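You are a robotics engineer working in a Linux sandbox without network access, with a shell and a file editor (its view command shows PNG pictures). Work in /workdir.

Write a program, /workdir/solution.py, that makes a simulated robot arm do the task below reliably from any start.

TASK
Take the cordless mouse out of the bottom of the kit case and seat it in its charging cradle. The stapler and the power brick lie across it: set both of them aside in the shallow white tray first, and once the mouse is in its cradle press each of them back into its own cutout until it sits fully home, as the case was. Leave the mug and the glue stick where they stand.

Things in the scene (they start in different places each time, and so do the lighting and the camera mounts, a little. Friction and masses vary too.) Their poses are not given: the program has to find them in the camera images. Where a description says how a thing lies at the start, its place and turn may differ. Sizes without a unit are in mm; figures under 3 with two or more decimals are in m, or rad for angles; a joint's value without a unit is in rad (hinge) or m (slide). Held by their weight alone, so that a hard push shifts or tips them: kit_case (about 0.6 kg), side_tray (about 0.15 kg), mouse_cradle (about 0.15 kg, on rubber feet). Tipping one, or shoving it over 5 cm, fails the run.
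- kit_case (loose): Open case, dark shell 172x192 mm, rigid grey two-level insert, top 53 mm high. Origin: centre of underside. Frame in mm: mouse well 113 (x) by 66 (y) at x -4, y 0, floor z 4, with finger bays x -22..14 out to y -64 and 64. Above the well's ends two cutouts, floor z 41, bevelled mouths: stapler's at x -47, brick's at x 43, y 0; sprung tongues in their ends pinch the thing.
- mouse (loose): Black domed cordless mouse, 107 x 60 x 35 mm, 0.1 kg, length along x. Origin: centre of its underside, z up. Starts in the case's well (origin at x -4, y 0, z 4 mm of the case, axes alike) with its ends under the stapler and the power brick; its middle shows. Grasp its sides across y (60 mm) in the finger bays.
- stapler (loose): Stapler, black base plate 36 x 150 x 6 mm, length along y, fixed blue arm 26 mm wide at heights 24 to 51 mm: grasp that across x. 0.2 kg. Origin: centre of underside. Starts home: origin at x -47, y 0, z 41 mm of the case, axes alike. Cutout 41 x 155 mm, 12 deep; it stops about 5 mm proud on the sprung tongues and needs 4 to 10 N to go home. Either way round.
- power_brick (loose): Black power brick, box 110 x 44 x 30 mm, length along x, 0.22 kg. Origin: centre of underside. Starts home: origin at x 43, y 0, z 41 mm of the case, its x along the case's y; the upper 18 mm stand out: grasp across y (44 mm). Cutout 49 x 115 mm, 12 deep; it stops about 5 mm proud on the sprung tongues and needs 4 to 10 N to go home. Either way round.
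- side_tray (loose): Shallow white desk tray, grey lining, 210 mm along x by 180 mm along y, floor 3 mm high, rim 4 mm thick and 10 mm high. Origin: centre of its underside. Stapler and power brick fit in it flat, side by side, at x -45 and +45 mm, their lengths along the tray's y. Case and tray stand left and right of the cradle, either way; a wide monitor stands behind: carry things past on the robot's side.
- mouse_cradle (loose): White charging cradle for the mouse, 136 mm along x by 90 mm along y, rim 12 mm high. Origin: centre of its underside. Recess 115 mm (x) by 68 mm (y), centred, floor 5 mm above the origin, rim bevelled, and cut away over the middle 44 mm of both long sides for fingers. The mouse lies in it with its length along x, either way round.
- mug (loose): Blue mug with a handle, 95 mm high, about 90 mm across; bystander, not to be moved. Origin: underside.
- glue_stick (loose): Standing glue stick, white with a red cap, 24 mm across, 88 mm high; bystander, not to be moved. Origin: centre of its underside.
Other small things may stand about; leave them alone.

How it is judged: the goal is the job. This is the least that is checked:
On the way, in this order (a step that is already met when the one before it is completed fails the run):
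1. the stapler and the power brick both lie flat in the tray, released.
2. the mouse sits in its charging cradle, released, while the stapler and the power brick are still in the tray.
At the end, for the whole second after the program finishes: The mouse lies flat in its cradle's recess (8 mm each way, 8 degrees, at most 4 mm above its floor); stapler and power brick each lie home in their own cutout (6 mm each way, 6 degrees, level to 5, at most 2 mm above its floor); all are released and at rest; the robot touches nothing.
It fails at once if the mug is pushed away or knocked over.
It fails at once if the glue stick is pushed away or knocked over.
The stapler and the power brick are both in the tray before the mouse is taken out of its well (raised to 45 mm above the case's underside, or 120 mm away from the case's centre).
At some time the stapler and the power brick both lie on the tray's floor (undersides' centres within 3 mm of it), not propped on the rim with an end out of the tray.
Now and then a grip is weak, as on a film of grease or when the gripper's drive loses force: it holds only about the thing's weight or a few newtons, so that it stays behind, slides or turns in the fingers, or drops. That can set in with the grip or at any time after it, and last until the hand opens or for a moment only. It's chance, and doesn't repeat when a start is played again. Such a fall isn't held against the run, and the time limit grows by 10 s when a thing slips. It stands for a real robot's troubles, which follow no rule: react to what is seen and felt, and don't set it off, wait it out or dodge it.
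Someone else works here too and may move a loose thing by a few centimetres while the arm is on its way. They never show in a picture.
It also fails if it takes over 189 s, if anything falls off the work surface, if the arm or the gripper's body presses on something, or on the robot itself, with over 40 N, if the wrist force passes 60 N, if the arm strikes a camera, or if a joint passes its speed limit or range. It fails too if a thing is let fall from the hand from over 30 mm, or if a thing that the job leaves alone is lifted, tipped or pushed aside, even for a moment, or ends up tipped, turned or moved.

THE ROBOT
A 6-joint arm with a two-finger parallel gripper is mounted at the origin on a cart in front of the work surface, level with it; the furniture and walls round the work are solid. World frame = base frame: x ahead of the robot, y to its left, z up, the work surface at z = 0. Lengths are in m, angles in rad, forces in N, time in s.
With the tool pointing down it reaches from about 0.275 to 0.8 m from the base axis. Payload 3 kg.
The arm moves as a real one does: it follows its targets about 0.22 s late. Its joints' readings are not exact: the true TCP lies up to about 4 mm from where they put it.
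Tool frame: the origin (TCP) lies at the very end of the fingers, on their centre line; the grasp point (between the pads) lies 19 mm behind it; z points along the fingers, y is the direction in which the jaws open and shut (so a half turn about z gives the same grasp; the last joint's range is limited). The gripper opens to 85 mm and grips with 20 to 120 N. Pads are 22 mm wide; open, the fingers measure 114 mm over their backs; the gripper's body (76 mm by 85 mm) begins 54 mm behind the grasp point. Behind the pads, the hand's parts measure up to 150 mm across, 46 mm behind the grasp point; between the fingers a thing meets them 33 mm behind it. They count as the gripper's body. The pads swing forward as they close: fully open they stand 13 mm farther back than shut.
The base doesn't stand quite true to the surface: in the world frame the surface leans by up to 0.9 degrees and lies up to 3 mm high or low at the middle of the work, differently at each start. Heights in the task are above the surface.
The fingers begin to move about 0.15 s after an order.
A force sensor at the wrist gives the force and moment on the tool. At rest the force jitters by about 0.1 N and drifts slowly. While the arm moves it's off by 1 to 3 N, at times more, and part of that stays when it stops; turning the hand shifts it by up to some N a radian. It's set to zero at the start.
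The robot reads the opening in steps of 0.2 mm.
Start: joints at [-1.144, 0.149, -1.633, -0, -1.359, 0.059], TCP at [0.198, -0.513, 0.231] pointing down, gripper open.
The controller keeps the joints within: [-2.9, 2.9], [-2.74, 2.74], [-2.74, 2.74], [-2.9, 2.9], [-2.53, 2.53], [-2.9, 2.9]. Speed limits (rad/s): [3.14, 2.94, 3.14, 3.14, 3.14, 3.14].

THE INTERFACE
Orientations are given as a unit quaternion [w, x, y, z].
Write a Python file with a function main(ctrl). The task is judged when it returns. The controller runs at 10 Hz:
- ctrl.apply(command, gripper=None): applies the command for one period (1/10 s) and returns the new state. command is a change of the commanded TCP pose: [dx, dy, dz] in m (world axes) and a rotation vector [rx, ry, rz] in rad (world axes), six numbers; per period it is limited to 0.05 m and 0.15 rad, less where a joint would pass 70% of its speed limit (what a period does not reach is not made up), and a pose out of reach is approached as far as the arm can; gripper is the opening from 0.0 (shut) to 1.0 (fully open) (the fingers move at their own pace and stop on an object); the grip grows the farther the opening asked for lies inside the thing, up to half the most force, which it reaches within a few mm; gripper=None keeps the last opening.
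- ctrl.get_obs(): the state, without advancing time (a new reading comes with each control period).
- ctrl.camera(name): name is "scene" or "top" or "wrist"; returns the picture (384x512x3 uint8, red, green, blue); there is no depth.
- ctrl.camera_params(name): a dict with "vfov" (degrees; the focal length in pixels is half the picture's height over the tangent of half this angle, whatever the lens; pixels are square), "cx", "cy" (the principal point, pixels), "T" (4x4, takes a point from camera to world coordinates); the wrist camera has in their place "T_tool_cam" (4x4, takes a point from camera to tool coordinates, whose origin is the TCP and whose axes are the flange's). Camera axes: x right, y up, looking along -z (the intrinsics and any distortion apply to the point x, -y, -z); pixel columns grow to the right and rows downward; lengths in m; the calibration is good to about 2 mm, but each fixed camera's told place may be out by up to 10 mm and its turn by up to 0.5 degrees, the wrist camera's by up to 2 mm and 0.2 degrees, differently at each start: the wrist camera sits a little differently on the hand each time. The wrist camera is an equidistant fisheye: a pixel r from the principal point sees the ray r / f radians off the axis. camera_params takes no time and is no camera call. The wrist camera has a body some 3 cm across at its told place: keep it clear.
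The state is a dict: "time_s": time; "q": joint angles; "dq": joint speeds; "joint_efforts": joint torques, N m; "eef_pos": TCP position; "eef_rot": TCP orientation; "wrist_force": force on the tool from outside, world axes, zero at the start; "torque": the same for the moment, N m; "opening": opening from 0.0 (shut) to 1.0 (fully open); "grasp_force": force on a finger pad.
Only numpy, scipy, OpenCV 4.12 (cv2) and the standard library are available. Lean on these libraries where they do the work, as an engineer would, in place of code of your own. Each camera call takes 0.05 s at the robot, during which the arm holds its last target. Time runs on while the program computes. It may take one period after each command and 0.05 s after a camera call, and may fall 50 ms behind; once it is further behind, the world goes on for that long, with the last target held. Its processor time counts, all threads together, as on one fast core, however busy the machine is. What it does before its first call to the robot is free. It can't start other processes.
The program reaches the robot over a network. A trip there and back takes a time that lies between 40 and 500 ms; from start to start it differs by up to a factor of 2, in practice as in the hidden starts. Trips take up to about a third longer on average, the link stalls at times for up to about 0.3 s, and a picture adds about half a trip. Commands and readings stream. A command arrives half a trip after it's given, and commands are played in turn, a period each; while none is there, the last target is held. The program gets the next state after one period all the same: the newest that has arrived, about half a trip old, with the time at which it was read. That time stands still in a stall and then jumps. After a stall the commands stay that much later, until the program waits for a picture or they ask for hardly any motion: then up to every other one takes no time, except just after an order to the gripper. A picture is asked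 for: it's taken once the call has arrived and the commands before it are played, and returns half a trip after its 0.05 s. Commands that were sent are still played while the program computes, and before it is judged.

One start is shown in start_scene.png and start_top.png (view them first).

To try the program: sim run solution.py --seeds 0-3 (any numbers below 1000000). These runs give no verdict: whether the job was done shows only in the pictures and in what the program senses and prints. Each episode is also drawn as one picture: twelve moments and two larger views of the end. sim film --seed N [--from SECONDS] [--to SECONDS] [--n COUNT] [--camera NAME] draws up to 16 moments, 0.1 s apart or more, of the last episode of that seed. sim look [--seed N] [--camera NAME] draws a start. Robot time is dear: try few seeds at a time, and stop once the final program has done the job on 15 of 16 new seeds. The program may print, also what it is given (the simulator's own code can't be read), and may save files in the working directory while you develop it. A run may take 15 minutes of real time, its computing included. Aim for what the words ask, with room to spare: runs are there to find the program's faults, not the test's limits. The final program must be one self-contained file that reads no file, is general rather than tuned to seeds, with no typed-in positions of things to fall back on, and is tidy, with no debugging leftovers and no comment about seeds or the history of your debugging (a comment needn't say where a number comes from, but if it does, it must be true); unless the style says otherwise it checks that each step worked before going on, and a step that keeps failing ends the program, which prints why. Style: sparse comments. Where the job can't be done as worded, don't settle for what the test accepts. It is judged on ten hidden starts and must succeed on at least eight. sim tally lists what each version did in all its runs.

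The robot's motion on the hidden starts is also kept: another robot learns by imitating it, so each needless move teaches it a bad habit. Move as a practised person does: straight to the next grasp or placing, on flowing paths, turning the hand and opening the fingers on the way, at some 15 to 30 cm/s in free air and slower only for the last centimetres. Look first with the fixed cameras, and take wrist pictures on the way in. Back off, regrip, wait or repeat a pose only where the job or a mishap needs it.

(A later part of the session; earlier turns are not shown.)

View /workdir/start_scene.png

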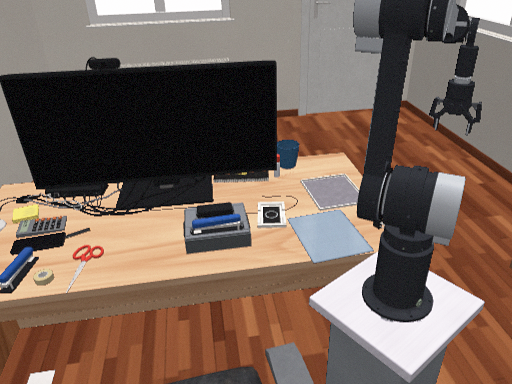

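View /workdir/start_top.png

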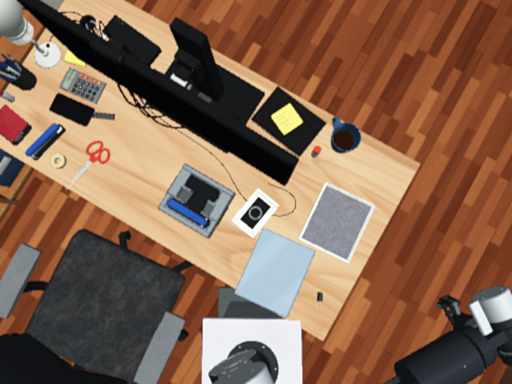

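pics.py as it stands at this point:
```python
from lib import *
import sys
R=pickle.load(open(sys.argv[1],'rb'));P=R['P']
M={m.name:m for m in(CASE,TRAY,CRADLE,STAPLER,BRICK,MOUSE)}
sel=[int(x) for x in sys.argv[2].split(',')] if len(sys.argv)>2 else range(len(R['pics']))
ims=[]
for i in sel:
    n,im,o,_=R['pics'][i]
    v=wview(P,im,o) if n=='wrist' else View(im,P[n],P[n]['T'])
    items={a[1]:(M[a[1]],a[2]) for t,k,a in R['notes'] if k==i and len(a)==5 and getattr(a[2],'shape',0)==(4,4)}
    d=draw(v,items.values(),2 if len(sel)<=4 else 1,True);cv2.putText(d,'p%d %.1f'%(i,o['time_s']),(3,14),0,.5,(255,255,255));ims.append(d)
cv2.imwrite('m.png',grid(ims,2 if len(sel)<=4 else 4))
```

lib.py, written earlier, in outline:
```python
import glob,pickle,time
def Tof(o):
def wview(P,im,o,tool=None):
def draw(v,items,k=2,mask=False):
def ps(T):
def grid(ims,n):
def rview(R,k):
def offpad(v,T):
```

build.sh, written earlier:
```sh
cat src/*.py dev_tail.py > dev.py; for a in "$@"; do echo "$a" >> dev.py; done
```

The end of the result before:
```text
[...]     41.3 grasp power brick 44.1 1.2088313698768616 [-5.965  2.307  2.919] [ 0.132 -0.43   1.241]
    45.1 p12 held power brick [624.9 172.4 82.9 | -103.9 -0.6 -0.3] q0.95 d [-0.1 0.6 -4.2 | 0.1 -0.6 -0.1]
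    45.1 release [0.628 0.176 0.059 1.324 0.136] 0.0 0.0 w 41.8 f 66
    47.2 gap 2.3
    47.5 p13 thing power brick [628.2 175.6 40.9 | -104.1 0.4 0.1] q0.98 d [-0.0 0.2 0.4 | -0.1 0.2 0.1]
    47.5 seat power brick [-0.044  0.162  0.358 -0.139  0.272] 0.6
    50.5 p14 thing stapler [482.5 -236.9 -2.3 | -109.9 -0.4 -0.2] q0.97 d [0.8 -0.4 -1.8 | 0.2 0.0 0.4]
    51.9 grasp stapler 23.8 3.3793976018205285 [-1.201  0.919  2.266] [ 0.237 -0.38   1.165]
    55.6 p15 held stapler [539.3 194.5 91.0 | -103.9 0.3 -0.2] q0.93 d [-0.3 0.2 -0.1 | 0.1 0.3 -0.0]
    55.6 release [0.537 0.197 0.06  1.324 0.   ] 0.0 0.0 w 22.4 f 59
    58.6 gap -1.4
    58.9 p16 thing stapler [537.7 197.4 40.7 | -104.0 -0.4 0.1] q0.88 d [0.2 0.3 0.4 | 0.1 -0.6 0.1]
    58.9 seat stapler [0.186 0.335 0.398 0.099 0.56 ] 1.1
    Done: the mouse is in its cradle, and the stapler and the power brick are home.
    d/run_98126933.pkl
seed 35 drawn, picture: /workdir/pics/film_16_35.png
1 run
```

```bash
cd /workdir; sh build.sh 'FAULT=[(1,1,8),(2,12,3),(5,14,3),(7,22,3)]'; cat fault.py >> dev.py; sim run dev.py --seeds 8 2>&1 | grep -v ' grip \| home \| holder '
```

```text
seed 8: ran (36.88 s, 0.91 s of it while the program computed)
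  peaks (forces smoothed over 0.04 s; joint_speed as a share of its limit): {'wrist_N': 5.74, 'joint_speed': 0.3}; upsets: ['side_tray was moved 16 mm at 12.8 s']
  printed:
    4.5 grasp stapler 24.9 0.11617640347927548 [-0.039  0.25   0.052] [ 0.06  -0.465  1.094]
    FAULT stapler
    stapler: it slipped out of the fingers
    7.0 p3 thing stapler [458.0 -215.4 0.0 | -111.3 0.0 0.0] q0.00 d [0.0 -0.0 0.0 | -0.0 0.0 0.0]
    7.0 p3 search stapler [451.3 -272.6 40.6 | -109.6 0.6 -2.3] q0.92 d [55.7 14.6 40.6 | 1.8 0.6 -2.3]
    8.7 p4 thing stapler [450.4 -271.8 43.2 | -109.7 0.2 -1.5] q0.97 d [-0.4 -0.9 2.3 | -0.3 -0.7 0.9]
    10.0 grasp stapler 26.1 0.0 [-0.137  0.427 -0.106] [ 0.094 -0.532  1.186]
    FAULT stapler
    stapler: it slipped out of the fingers
    13.7 p6 thing stapler [458.2 -41.2 -0.1 | -114.6 -0.0 0.0] q0.06 d [-0.8 0.4 -0.1 | 1.0 -0.0 0.0]
    13.7 p6 search stapler [433.0 -89.6 33.6 | 46.5 22.5 -101.4] q0.80 d [53.7 -1.4 33.6 | 162.1 22.5 -101.4]
    15.7 p7 thing stapler [434.7 -86.9 32.5 | 45.8 20.0 -101.7] q0.76 d [3.4 -0.3 0.6 | -2.3 1.1 -0.1]
    stapler: the fingertips missed its base plate
    21.0 p8 thing stapler [433.7 -86.6 32.5 | 45.7 19.7 -101.8] q0.75 d [-0.5 0.0 1.0 | -0.3 0.2 -0.1]
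    stapler: the fingertips missed its base plate
    26.1 p10 thing stapler [434.0 -86.3 32.5 | 45.8 19.6 -101.9] q0.74 d [0.4 -0.1 -0.1 | -0.1 -0.0 -0.1]
    26.1 p10 search stapler [434.0 -86.3 32.5 | 45.8 19.6 -101.9] q0.82 d [0.4 -0.1 -0.1 | -0.1 -0.0 -0.1]
    stapler: the fingertips missed its base plate
    31.5 p11 thing stapler [433.0 -85.8 32.6 | 45.8 19.8 -101.8] q0.72 d [-0.3 -0.3 1.1 | 0.2 -0.1 0.1]
    31.5 p11 search stapler [433.0 -85.8 32.6 | 45.8 19.8 -101.8] q0.80 d [-0.3 -0.3 1.1 | 0.2 -0.1 0.1]
    stapler: the fingertips missed its base plate
    Stopped: the stapler is still not in the tray after 6 tries.
    d/run_fb188aca.pkl
seed 8 drawn, picture: /workdir/pics/film_17_8.png
1 run
```

```bash
cd /workdir; cp d/run_fb188aca.pkl d/topple1.pkl; python3 pics.py d/topple1.pkl 6,7,8,11
```

View /workdir/m.png

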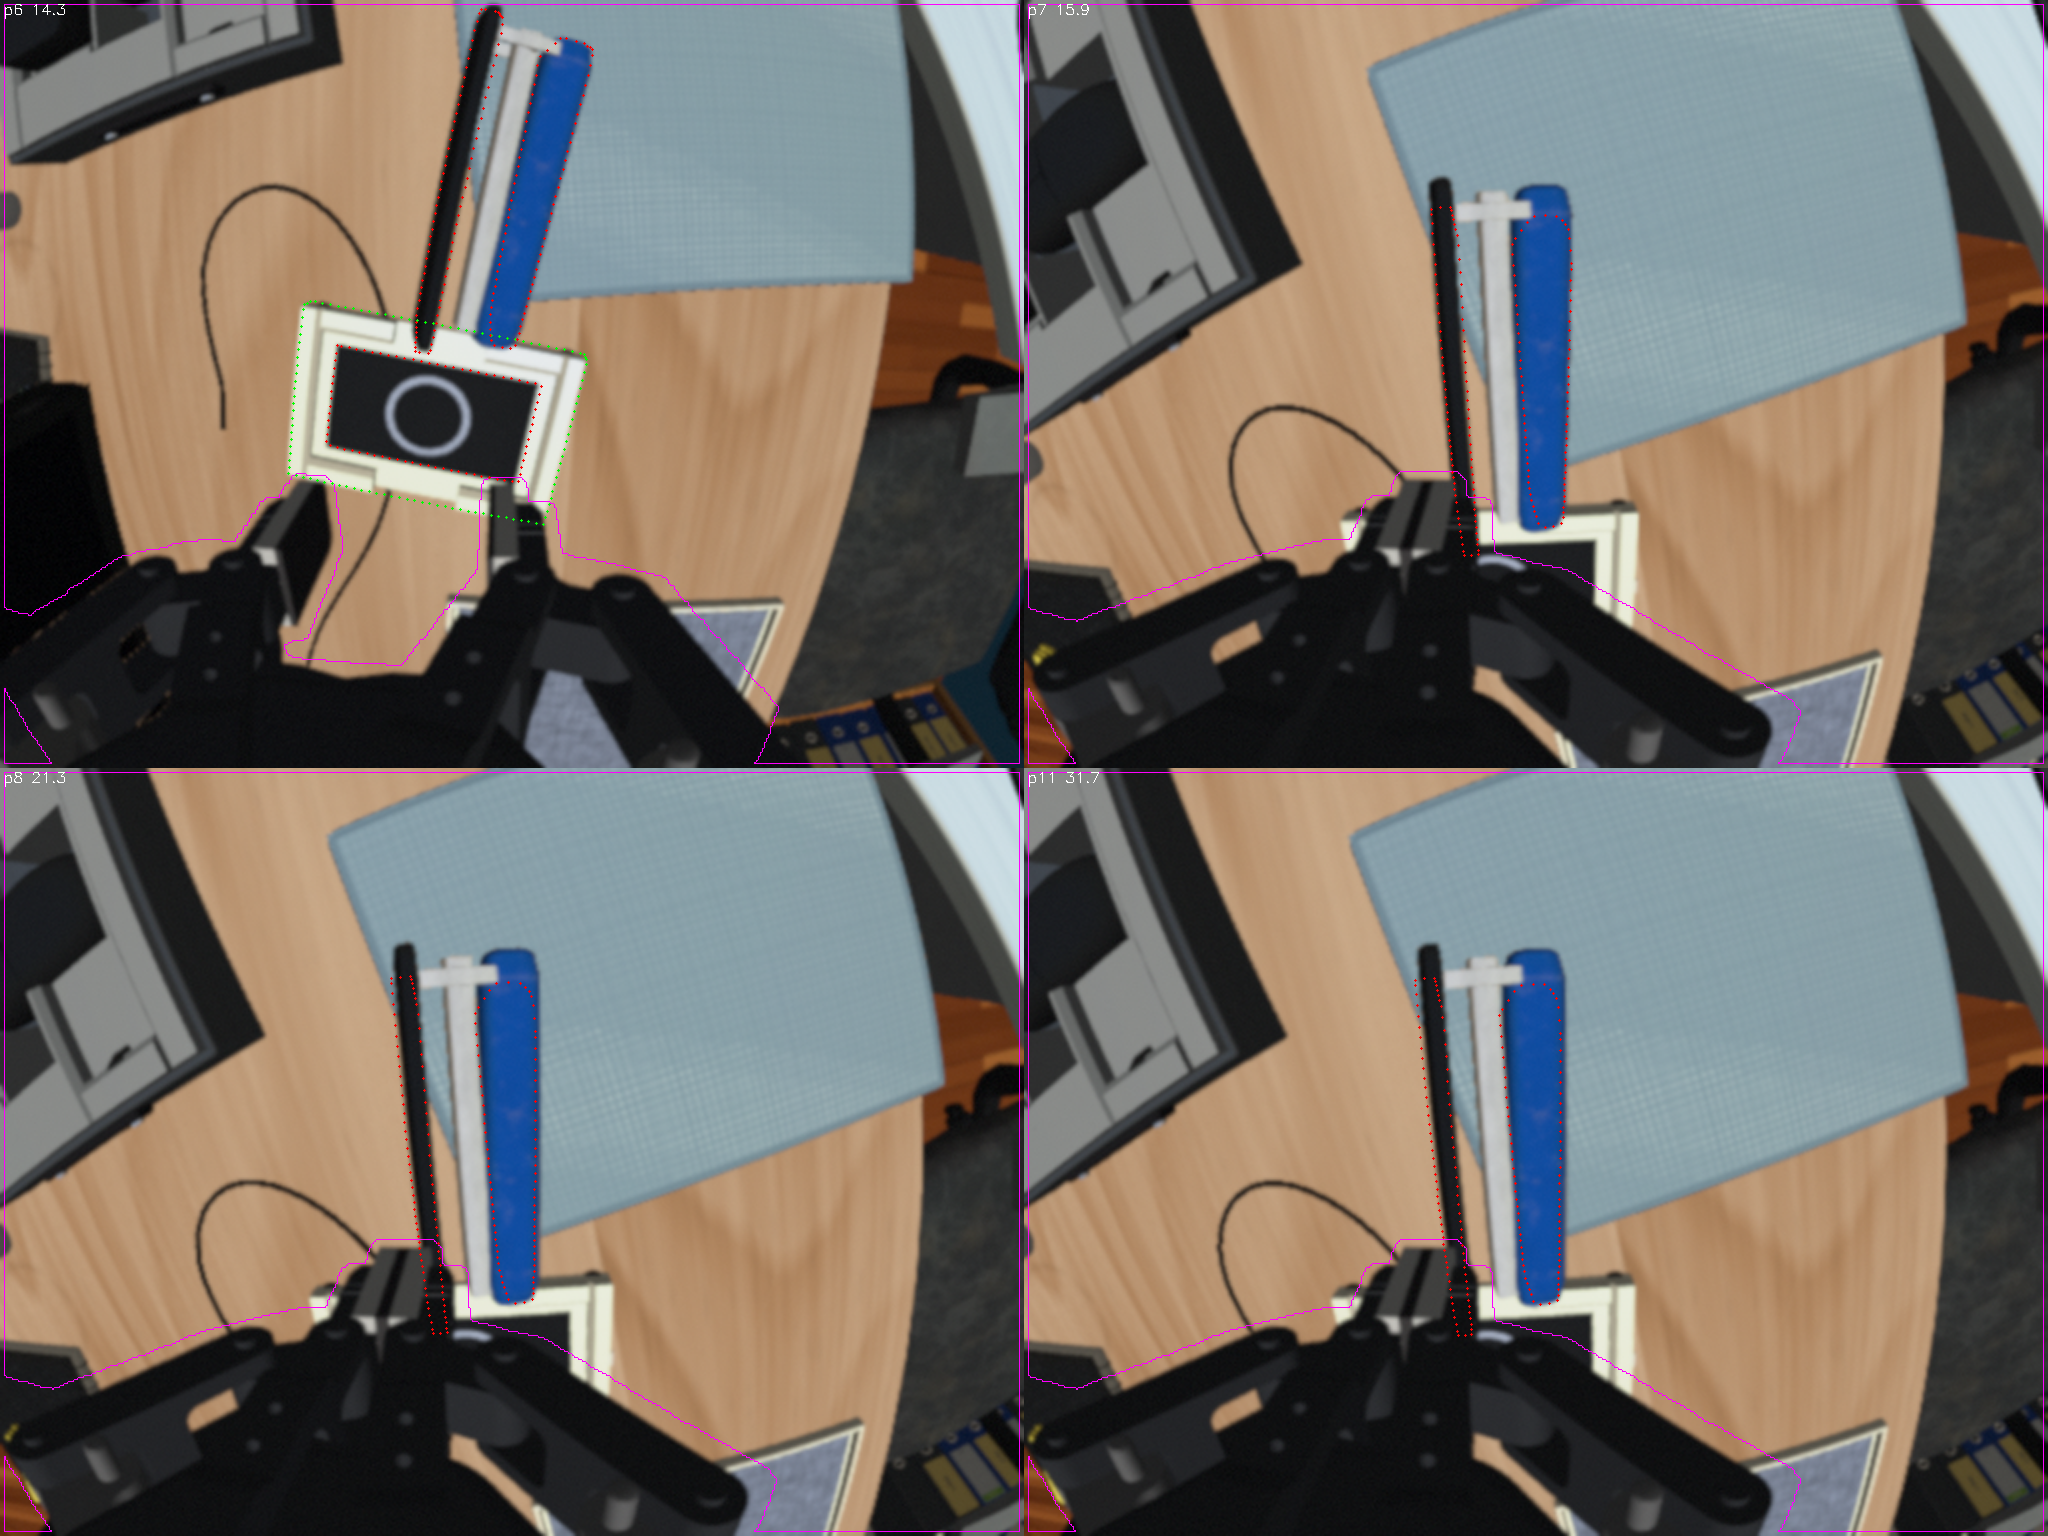

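```bash
cd /workdir; ls d/*.pkl | head -30; cat > t20.py <<'E'
from lib import *
R=pickle.load(open('d/topple1.pkl','rb'))
cr=[a[2] for t,k,a in R['notes'] if a[0]=='holder' and a[1]=='cradle'][0]
for k in (6,7,8):
    v=rview(R,k);out=offpad(v,cr);free=v.without([transform(cr,CRADLE_PAD)],margin=1)
    print(k)
    for score,start in v.search(STAPLER,np.r_[.445,-.07,0.003],0.09,np.arange(0,180,9)*DEG,0.004,free,count=2):
        print(' start',round(score,2),ps(start))
        if score<.25: continue
        for T in resting_poses(STAPLER,start,v.eye):
          for sig,re in(((10,10,8,6,8,8),(12,9,6,4,3,3)),((15,10,5,4,3,8),(20,14,9,6,4,3,3)),((15,10,3,2,1.5,8),(20,14,9,6,4,3,3))):
            F,q=v.fit(STAPLER,T,sig,out,re);F2,q2=v.fit(STAPLER,F,(5,5,5,3,4,4),out,(6,4,3,3))
            print('    ',ps(F),'%.2f'%q,'low %.1f'%(body(STAPLER,F)[:,2].min()*1e3),'  |',ps(F2),'%.2f'%q2,'low %.1f'%(body(STAPLER,F2)[:,2].min()*1e3))
          print()
E
python3 t20.py
```

```text
d/probe_17992174475.pkl
d/run_2620e584.pkl
d/run_59173e89.pkl
d/run_98126933.pkl
d/run_9f02fee7.pkl
d/run_a837fd27.pkl
d/run_d5f21539.pkl
d/run_f88a0006.pkl
d/run_fb188aca.pkl
d/survey.pkl
d/survey7.pkl
d/topple1.pkl
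6
 start 0.55 [403.0 -68.0 3.0 | 45.0 0.0 0.0]
     [406.3 -73.2 -2.4 | 49.4 -8.2 -6.4] 0.38 low -14.5   | [403.7 -76.3 -4.3 | 49.3 -7.5 -5.2] 0.46 low -15.3
     [398.4 -81.7 3.5 | 48.4 1.7 -1.7] 0.49 low 0.9   | [397.4 -82.9 3.6 | 48.4 5.5 -1.9] 0.51 low -3.9
     [398.6 -81.3 3.2 | 48.6 0.5 -1.2] 0.47 low 2.2   | [397.8 -82.4 3.4 | 48.4 4.2 -1.9] 0.51 low -2.5

     [399.9 -80.7 -5.3 | -132.0 -21.4 3.4] 0.55 low -33.2   | [400.0 -80.8 -5.9 | -132.1 -21.3 3.7] 0.56 low -33.8
     [406.6 -72.4 4.2 | -131.1 -0.2 3.9] 0.39 low 2.7   | [408.2 -70.8 2.9 | -131.8 -7.0 1.8] 0.51 low -6.6
     [402.4 -76.9 4.5 | -131.3 -0.4 0.7] 0.38 low 3.8   | [398.9 -81.1 3.2 | -132.3 -4.3 1.5] 0.48 low -2.8

     [433.0 -89.6 33.7 | 46.5 22.1 -101.5] 0.81 low -9.6   | [433.3 -89.3 33.9 | 46.4 23.7 -101.5] 0.79 low -10.9
     [433.1 -89.5 33.9 | 46.5 21.7 -101.4] 0.79 low -8.9   | [433.2 -89.4 34.0 | 46.5 23.6 -101.5] 0.79 low -10.7
     [433.2 -89.6 35.1 | 46.4 19.9 -100.3] 0.76 low -5.8   | [433.3 -89.4 34.2 | 46.5 23.0 -101.4] 0.80 low -9.9

     [374.3 -48.9 27.1 | 50.2 0.3 114.5] 0.41 low -1.4   | [374.5 -49.3 27.3 | 50.1 -0.5 115.6] 0.43 low -1.6
     [378.9 -42.8 39.5 | 50.4 7.7 107.2] 0.40 low 8.3   | [378.8 -43.5 40.2 | 50.4 7.1 109.6] 0.39 low 7.9
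     [378.4 -42.5 31.0 | 50.2 21.2 99.8] 0.30 low -11.2   | [379.2 -42.0 33.9 | 50.7 22.6 102.1] 0.31 low -9.9

     [372.6 -44.5 20.8 | -137.9 8.6 -99.8] 0.38 low -7.6   | [372.5 -44.8 21.6 | -138.0 9.5 -100.2] 0.39 low -7.9
     [372.4 -44.8 21.3 | -138.0 9.3 -100.0] 0.34 low -8.0   | [372.4 -44.9 21.8 | -138.0 9.8 -100.2] 0.39 low -8.0
     [372.1 -44.6 21.4 | -138.1 11.4 -97.6] 0.37 low -10.0   | [372.3 -44.9 21.7 | -138.2 10.6 -99.7] 0.39 low -8.9

     [431.8 -90.9 34.6 | -131.3 -1.7 100.9] 0.75 low 12.8   | [431.8 -90.9 34.9 | -131.2 -1.7 100.9] 0.75 low 13.1
     [424.6 -98.9 36.9 | -131.2 -1.6 100.8] 0.74 low 15.4   | [424.4 -99.1 37.3 | -131.2 -1.7 100.8] 0.73 low 15.7
     [424.3 -99.2 36.8 | -131.2 -0.7 100.6] 0.74 low 16.3   | [424.4 -99.1 37.3 | -131.2 -1.5 100.8] 0.73 low 15.9

 start 0.43 [427.0 -40.0 3.0 | 54.0 0.0 0.0]
     [426.1 -49.7 3.4 | 48.4 6.3 0.7] 0.32 low -4.9   | [424.6 -51.5 3.0 | 48.4 7.9 0.5] 0.33 low -7.3
     [420.1 -56.8 3.3 | 48.4 1.9 -0.2] 0.37 low 0.8   | [416.4 -60.8 4.7 | 48.4 4.4 -0.1] 0.39 low -1.1
     [417.9 -59.4 4.0 | 48.3 0.3 -0.4] 0.40 low 3.5   | [414.6 -63.0 5.4 | 48.3 2.7 -0.4] 0.36 low 1.8

     [425.4 -50.9 6.4 | -130.7 2.3 12.1] 0.39 low 0.0   | [424.7 -51.8 6.8 | -130.7 3.4 12.4] 0.40 low -1.0
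     [422.5 -53.9 4.0 | -131.3 -0.8 0.3] 0.32 low 2.8   | [420.2 -56.7 3.8 | -131.3 -2.7 0.9] 0.35 low 0.1
     [423.8 -52.5 3.3 | -131.2 -0.2 0.5] 0.34 low 2.9   | [424.0 -52.3 2.5 | -131.3 -1.3 0.2] 0.33 low 0.8

     [457.3 -62.4 30.4 | 47.4 14.1 -101.1] 0.52 low -4.3   | [454.5 -65.7 30.3 | 47.0 17.6 -101.2] 0.55 low -8.2
     [455.7 -64.0 32.2 | 47.6 12.2 -100.9] 0.52 low -0.4   | [452.8 -67.6 30.5 | 46.9 17.4 -101.3] 0.55 low -7.8
     [453.0 -67.7 28.2 | 46.7 21.9 -101.1] 0.59 low -14.9   | [450.6 -70.3 29.1 | 46.5 22.6 -101.3] 0.65 low -14.7

     [401.8 -16.7 20.5 | 49.4 13.1 100.6] 0.30 low -13.1   | [399.5 -18.3 25.3 | 51.2 13.7 104.5] 0.34 low -9.9
     [397.2 -22.2 30.1 | 50.1 2.4 105.8] 0.34 low 5.1   | [397.4 -22.2 32.3 | 50.2 2.8 106.8] 0.36 low 6.2
     [407.2 -11.0 33.0 | 50.6 7.4 95.1] 0.33 low 6.2   | [408.0 -10.4 35.0 | 49.3 8.6 96.2] 0.32 low 6.6

     [397.7 -20.9 32.6 | -133.9 -3.5 -98.8] 0.29 low 10.0   | [397.6 -21.2 33.5 | -133.9 -4.3 -98.6] 0.31 low 9.8
     [382.3 -38.1 29.1 | -133.8 6.5 -98.9] 0.29 low 3.0   | [381.8 -39.1 25.0 | -134.1 3.1 -99.5] 0.31 low 2.8
     [395.9 -22.2 17.0 | -133.1 12.8 -98.3] 0.24 low -16.0   | [394.0 -24.7 19.1 | -133.7 12.7 -98.9] 0.28 low -13.9

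     [451.8 -68.9 27.9 | -131.2 -2.5 101.3] 0.57 low 5.1   | [447.8 -73.3 29.5 | -131.2 -2.5 101.3] 0.62 low 6.7
     [447.6 -73.5 29.4 | -131.2 -2.6 101.2] 0.62 low 6.7   | [444.6 -76.8 30.7 | -131.2 -2.5 101.2] 0.62 low 7.8
     [447.0 -74.1 28.8 | -131.2 -4.4 100.9] 0.62 low 4.3   | [443.1 -78.5 30.9 | -131.3 -3.0 101.2] 0.64 low 7.7

7
 start 0.55 [391.0 -80.0 3.0 | 45.0 0.0 0.0]
     [405.6 -75.6 -10.3 | 47.8 16.0 -5.4] 0.54 low -32.0   | [406.2 -74.2 -5.6 | 47.7 14.1 -4.3] 0.58 low -24.7
     [406.7 -72.1 3.8 | 48.1 4.7 -2.0] 0.42 low -2.8   | [406.5 -72.3 4.3 | 48.1 7.4 -2.0] 0.48 low -5.7
     [394.7 -85.5 3.7 | 47.6 0.5 -2.5] 0.42 low 2.3   | [394.7 -85.9 4.0 | 48.0 5.5 -2.9] 0.42 low -3.8

     [399.3 -81.4 -0.1 | -132.6 -15.2 3.9] 0.51 low -20.4   | [398.5 -82.2 1.2 | -132.6 -14.5 3.7] 0.52 low -18.3
     [407.1 -72.4 1.8 | -132.6 -8.9 2.8] 0.51 low -10.3   | [406.2 -73.6 -1.1 | -132.5 -13.2 3.6] 0.59 low -18.9
     [405.6 -74.4 4.6 | -133.9 -0.2 3.0] 0.40 low 3.4   | [406.1 -75.1 6.4 | -133.9 -0.5 4.0] 0.47 low 4.5

     [428.1 -94.0 34.6 | 46.0 17.6 -101.6] 0.79 low -3.9   | [428.1 -94.0 34.8 | 46.0 18.0 -101.6] 0.78 low -4.2
     [428.2 -94.0 34.7 | 46.0 17.6 -101.5] 0.77 low -3.9   | [428.1 -94.0 34.8 | 46.0 18.0 -101.6] 0.79 low -4.2
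     [428.2 -94.1 34.9 | 45.9 17.2 -101.0] 0.76 low -3.2   | [428.1 -94.0 34.8 | 46.0 18.0 -101.6] 0.78 low -4.2

     [374.3 -47.9 37.7 | 50.1 -0.1 110.4] 0.43 low 12.0   | [374.3 -48.0 38.6 | 50.2 -0.4 110.9] 0.44 low 12.3
     [375.7 -45.4 37.5 | 49.9 12.2 104.7] 0.39 low 3.7   | [375.7 -45.5 39.3 | 50.1 12.4 106.0] 0.42 low 4.3
     [374.9 -45.6 39.8 | 49.7 16.1 99.2] 0.33 low 3.0   | [375.6 -45.4 40.9 | 49.9 14.9 103.8] 0.36 low 5.2

     [376.3 -43.5 47.4 | -135.5 -20.9 -99.6] 0.43 low 5.5   | [376.1 -43.9 51.2 | -135.3 -23.1 -99.5] 0.46 low 7.0
     [376.2 -43.5 45.0 | -135.5 -19.4 -99.6] 0.42 low 4.7   | [376.5 -43.5 48.4 | -135.4 -21.5 -100.4] 0.42 low 5.8
     [375.4 -44.2 50.7 | -135.5 -23.1 -97.2] 0.44 low 6.6   | [375.5 -44.6 54.9 | -135.3 -25.4 -97.7] 0.50 low 8.6

     [428.6 -93.5 33.7 | -131.3 -2.5 101.4] 0.78 low 10.8   | [428.2 -93.9 34.0 | -131.3 -2.6 101.4] 0.77 low 11.1
     [428.6 -93.4 33.9 | -131.2 -2.0 101.3] 0.80 low 11.7   | [428.6 -93.4 34.0 | -131.2 -2.3 101.4] 0.80 low 11.3
     [428.5 -93.5 34.0 | -131.3 -1.7 101.1] 0.80 low 12.1   | [428.6 -93.4 34.0 | -131.2 -2.2 101.4] 0.79 low 11.4

 start 0.43 [415.0 -52.0 3.0 | 54.0 0.0 0.0]
     [411.7 -66.9 3.0 | 47.8 8.8 -1.9] 0.49 low -8.8   | [409.1 -69.5 3.0 | 48.1 8.6 -2.0] 0.48 low -8.6
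     [406.8 -72.0 3.6 | 48.0 4.0 -2.2] 0.42 low -2.1   | [406.5 -72.2 4.7 | 48.1 6.9 -1.8] 0.44 low -4.6
     [411.5 -66.2 5.1 | 48.3 0.8 -1.1] 0.43 low 3.8   | [409.4 -69.0 4.3 | 48.1 6.1 -1.8] 0.45 low -4.0

     [412.6 -66.7 -3.0 | -132.7 -15.7 3.5] 0.47 low -23.9   | [411.6 -68.0 -4.6 | -132.6 -16.8 3.9] 0.54 low -27.0
     [400.8 -80.3 -4.7 | -132.6 -9.2 4.7] 0.48 low -17.6   | [400.1 -81.0 -3.6 | -132.6 -12.0 4.8] 0.50 low -20.2
     [412.7 -67.1 4.0 | -133.7 -0.0 3.3] 0.39 low 2.9   | [412.6 -68.2 5.0 | -133.7 -1.3 4.3] 0.44 low 2.2

     [448.1 -72.1 23.8 | 46.5 16.9 -94.9] 0.64 low -13.6   | [447.0 -73.3 23.8 | 46.3 19.7 -95.2] 0.66 low -16.6
     [447.8 -72.4 23.8 | 46.5 18.2 -95.1] 0.66 low -15.0   | [446.9 -73.4 23.6 | 46.3 20.3 -95.3] 0.66 low -17.5
     [446.9 -73.2 23.1 | 46.6 20.0 -95.7] 0.64 low -17.7   | [446.1 -74.2 23.4 | 46.2 21.3 -95.3] 0.64 low -18.6

     [388.1 -32.4 29.0 | 50.3 4.3 110.1] 0.38 low -0.7   | [385.1 -35.4 34.3 | 50.5 2.9 108.8] 0.43 low 6.9
     [389.4 -30.6 34.4 | 50.2 0.1 107.2] 0.43 low 10.8   | [384.9 -35.8 35.8 | 50.2 0.5 108.7] 0.43 low 10.9
     [403.6 -13.4 38.7 | 50.6 -4.5 97.3] 0.28 low 15.0   | [402.5 -14.8 40.8 | 50.4 -3.8 99.8] 0.34 low 17.7

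     [394.5 -24.3 31.0 | -133.9 -3.0 -102.9] 0.32 low 6.6   | [392.7 -26.0 33.1 | -134.0 -4.9 -100.0] 0.34 low 8.7
     [384.9 -34.7 30.5 | -133.3 6.1 -97.5] 0.32 low 4.9   | [383.2 -36.7 32.3 | -133.6 6.5 -97.8] 0.33 low 6.2
     [390.2 -28.8 19.3 | -132.9 13.4 -97.8] 0.28 low -14.5   | [389.1 -30.3 20.5 | -133.3 13.8 -98.8] 0.30 low -13.8

     [446.3 -74.2 24.1 | -131.1 -0.8 94.1] 0.66 low 4.9   | [442.7 -78.2 24.9 | -131.2 -1.3 94.1] 0.67 low 5.2
     [443.7 -77.1 24.7 | -131.1 -1.2 94.2] 0.68 low 4.9   | [439.5 -81.6 25.7 | -131.2 -1.7 94.2] 0.69 low 5.5
     [443.5 -77.1 24.5 | -131.0 -1.9 94.5] 0.65 low 3.9   | [439.6 -81.6 25.7 | -131.2 -1.8 94.2] 0.70 low 5.2

8
 start 0.55 [391.0 -80.0 3.0 | 45.0 0.0 0.0]
     [405.7 -76.1 -20.3 | 47.7 15.9 -8.7] 0.58 low -42.7   | [406.2 -75.9 -22.2 | 47.7 15.4 -9.2] 0.59 low -43.9
     [405.6 -72.2 4.3 | 47.9 3.9 -2.6] 0.42 low -1.4   | [405.5 -72.5 3.5 | 48.0 7.6 -2.7] 0.50 low -6.9
     [404.1 -73.8 4.2 | 48.0 0.8 -2.5] 0.42 low 2.4   | [402.1 -76.2 4.4 | 48.0 6.0 -2.9] 0.46 low -3.9

     [404.3 -75.7 -6.6 | -132.8 -19.1 5.5] 0.59 low -32.1   | [404.3 -75.7 -7.1 | -132.8 -19.0 5.7] 0.58 low -32.6
     [406.0 -72.6 1.8 | -132.8 -8.7 3.6] 0.53 low -10.4   | [405.3 -73.9 -2.5 | -132.6 -13.8 4.6] 0.57 low -21.2
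     [404.6 -73.7 4.3 | -134.0 -0.2 2.9] 0.40 low 3.2   | [405.2 -74.8 6.5 | -133.8 -0.8 4.5] 0.47 low 4.1

     [426.3 -94.5 30.3 | 45.9 18.9 -96.5] 0.68 low -9.4   | [426.1 -94.6 30.0 | 45.9 20.7 -96.6] 0.69 low -11.5
     [426.3 -94.4 30.4 | 45.9 18.9 -96.6] 0.68 low -9.3   | [426.1 -94.6 30.0 | 45.9 20.7 -96.6] 0.70 low -11.5
     [426.4 -94.4 30.6 | 45.8 18.4 -96.5] 0.68 low -8.6   | [426.2 -94.5 30.3 | 45.9 19.6 -96.5] 0.69 low -10.2

     [373.4 -47.7 37.2 | 50.2 -0.4 111.0] 0.45 low 10.9   | [373.4 -47.9 37.5 | 50.2 -1.0 111.7] 0.44 low 10.2
     [374.0 -46.6 38.8 | 50.1 2.8 109.1] 0.44 low 11.2   | [373.6 -47.5 38.5 | 50.2 1.0 111.0] 0.46 low 11.5
     [374.1 -45.2 38.4 | 49.5 15.7 99.2] 0.32 low 2.1   | [374.7 -45.0 40.2 | 49.7 14.6 103.9] 0.39 low 4.6

     [375.2 -43.2 50.3 | -135.5 -22.8 -99.1] 0.43 low 6.4   | [375.2 -43.4 53.9 | -135.5 -25.2 -98.8] 0.48 low 7.7
     [375.6 -42.7 46.2 | -135.7 -20.4 -99.6] 0.39 low 4.8   | [375.3 -43.2 50.8 | -135.6 -23.2 -99.3] 0.44 low 6.6
     [374.8 -43.4 49.7 | -135.6 -22.8 -97.6] 0.40 low 6.0   | [374.8 -43.7 54.7 | -135.5 -25.6 -98.0] 0.49 low 8.1

     [427.2 -93.6 29.6 | -131.2 -1.4 95.8] 0.80 low 9.5   | [427.2 -93.5 29.7 | -131.2 -1.3 95.8] 0.80 low 9.8
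     [427.2 -93.6 29.6 | -131.2 -1.4 95.8] 0.79 low 9.5   | [427.2 -93.5 29.8 | -131.2 -1.4 95.8] 0.80 low 9.8
     [427.2 -93.6 29.6 | -131.2 -1.3 95.7] 0.79 low 9.6   | [427.2 -93.5 29.8 | -131.2 -1.4 95.8] 0.79 low 9.8

 start 0.43 [411.0 -52.0 3.0 | 54.0 0.0 0.0]
     [407.3 -61.8 4.5 | 54.2 -0.3 -0.5] 0.18 low 4.0   | [407.0 -61.9 4.7 | 54.1 0.3 -0.1] 0.17 low 4.3
     [409.7 -67.4 4.9 | 48.2 3.3 -2.2] 0.41 low 0.2   | [408.1 -69.4 3.6 | 48.0 7.0 -2.5] 0.45 low -6.0
     [411.0 -66.2 4.0 | 47.8 0.6 -2.4] 0.41 low 2.6   | [408.4 -69.4 2.2 | 48.0 6.9 -2.9] 0.50 low -7.4

     [409.9 -58.6 4.7 | -125.7 -2.0 3.2] 0.20 low 1.3   | [409.8 -58.8 4.9 | -125.6 -0.0 2.9] 0.22 low 3.9
     [411.8 -65.4 5.3 | -130.7 0.9 13.7] 0.48 low 0.1   | [412.5 -64.7 5.8 | -130.6 1.8 14.5] 0.54 low -0.9
     [410.5 -64.8 5.6 | -130.0 -0.2 11.5] 0.41 low 1.7   | [411.7 -65.2 6.9 | -130.6 0.9 14.1] 0.49 low 1.5

     [445.2 -73.9 25.4 | 46.1 17.7 -96.5] 0.62 low -13.0   | [444.6 -74.5 25.2 | 45.9 19.9 -96.7] 0.64 low -15.6
     [447.5 -71.6 30.3 | 45.8 16.9 -101.5] 0.73 low -7.5   | [447.5 -71.6 30.2 | 45.7 17.6 -101.5] 0.72 low -8.3
     [444.6 -74.6 30.1 | 45.9 18.2 -101.5] 0.70 low -9.1   | [443.6 -75.9 30.8 | 45.8 18.1 -101.6] 0.71 low -8.3

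     [394.3 -22.4 40.8 | 50.4 0.7 101.2] 0.36 low 20.8   | [395.8 -22.2 36.3 | 49.9 0.9 106.1] 0.39 low 12.7
     [400.6 -16.5 32.1 | 50.3 -0.7 105.8] 0.40 low 8.4   | [399.2 -18.3 33.2 | 50.1 -0.8 106.6] 0.40 low 9.0
     [381.2 -37.6 30.6 | 50.1 22.6 94.4] 0.32 low -12.7   | [379.3 -39.7 35.2 | 49.8 22.6 95.4] 0.33 low -8.2

     [382.7 -35.7 33.2 | -133.8 -2.3 -98.4] 0.33 low 12.0   | [382.8 -35.7 34.4 | -133.9 -3.0 -99.0] 0.33 low 12.2
     [384.6 -33.6 31.8 | -133.5 3.0 -97.1] 0.35 low 9.7   | [382.4 -36.2 33.1 | -133.7 3.1 -97.4] 0.33 low 10.9
     [385.5 -33.1 19.8 | -133.0 12.2 -97.4] 0.29 low -12.5   | [385.4 -33.7 15.1 | -133.8 8.3 -98.5] 0.30 low -13.0

     [443.7 -75.7 25.1 | -131.1 -1.3 95.4] 0.65 low 5.1   | [440.6 -79.0 25.9 | -131.2 -1.4 95.5] 0.66 low 5.9
     [441.5 -78.0 25.6 | -131.1 -1.5 95.5] 0.68 low 5.4   | [438.9 -80.9 26.4 | -131.2 -1.5 95.6] 0.68 low 6.3
     [442.5 -76.8 25.1 | -131.0 -1.9 95.6] 0.67 low 4.5   | [439.8 -79.9 26.0 | -131.2 -1.7 95.5] 0.68 low 5.6
```

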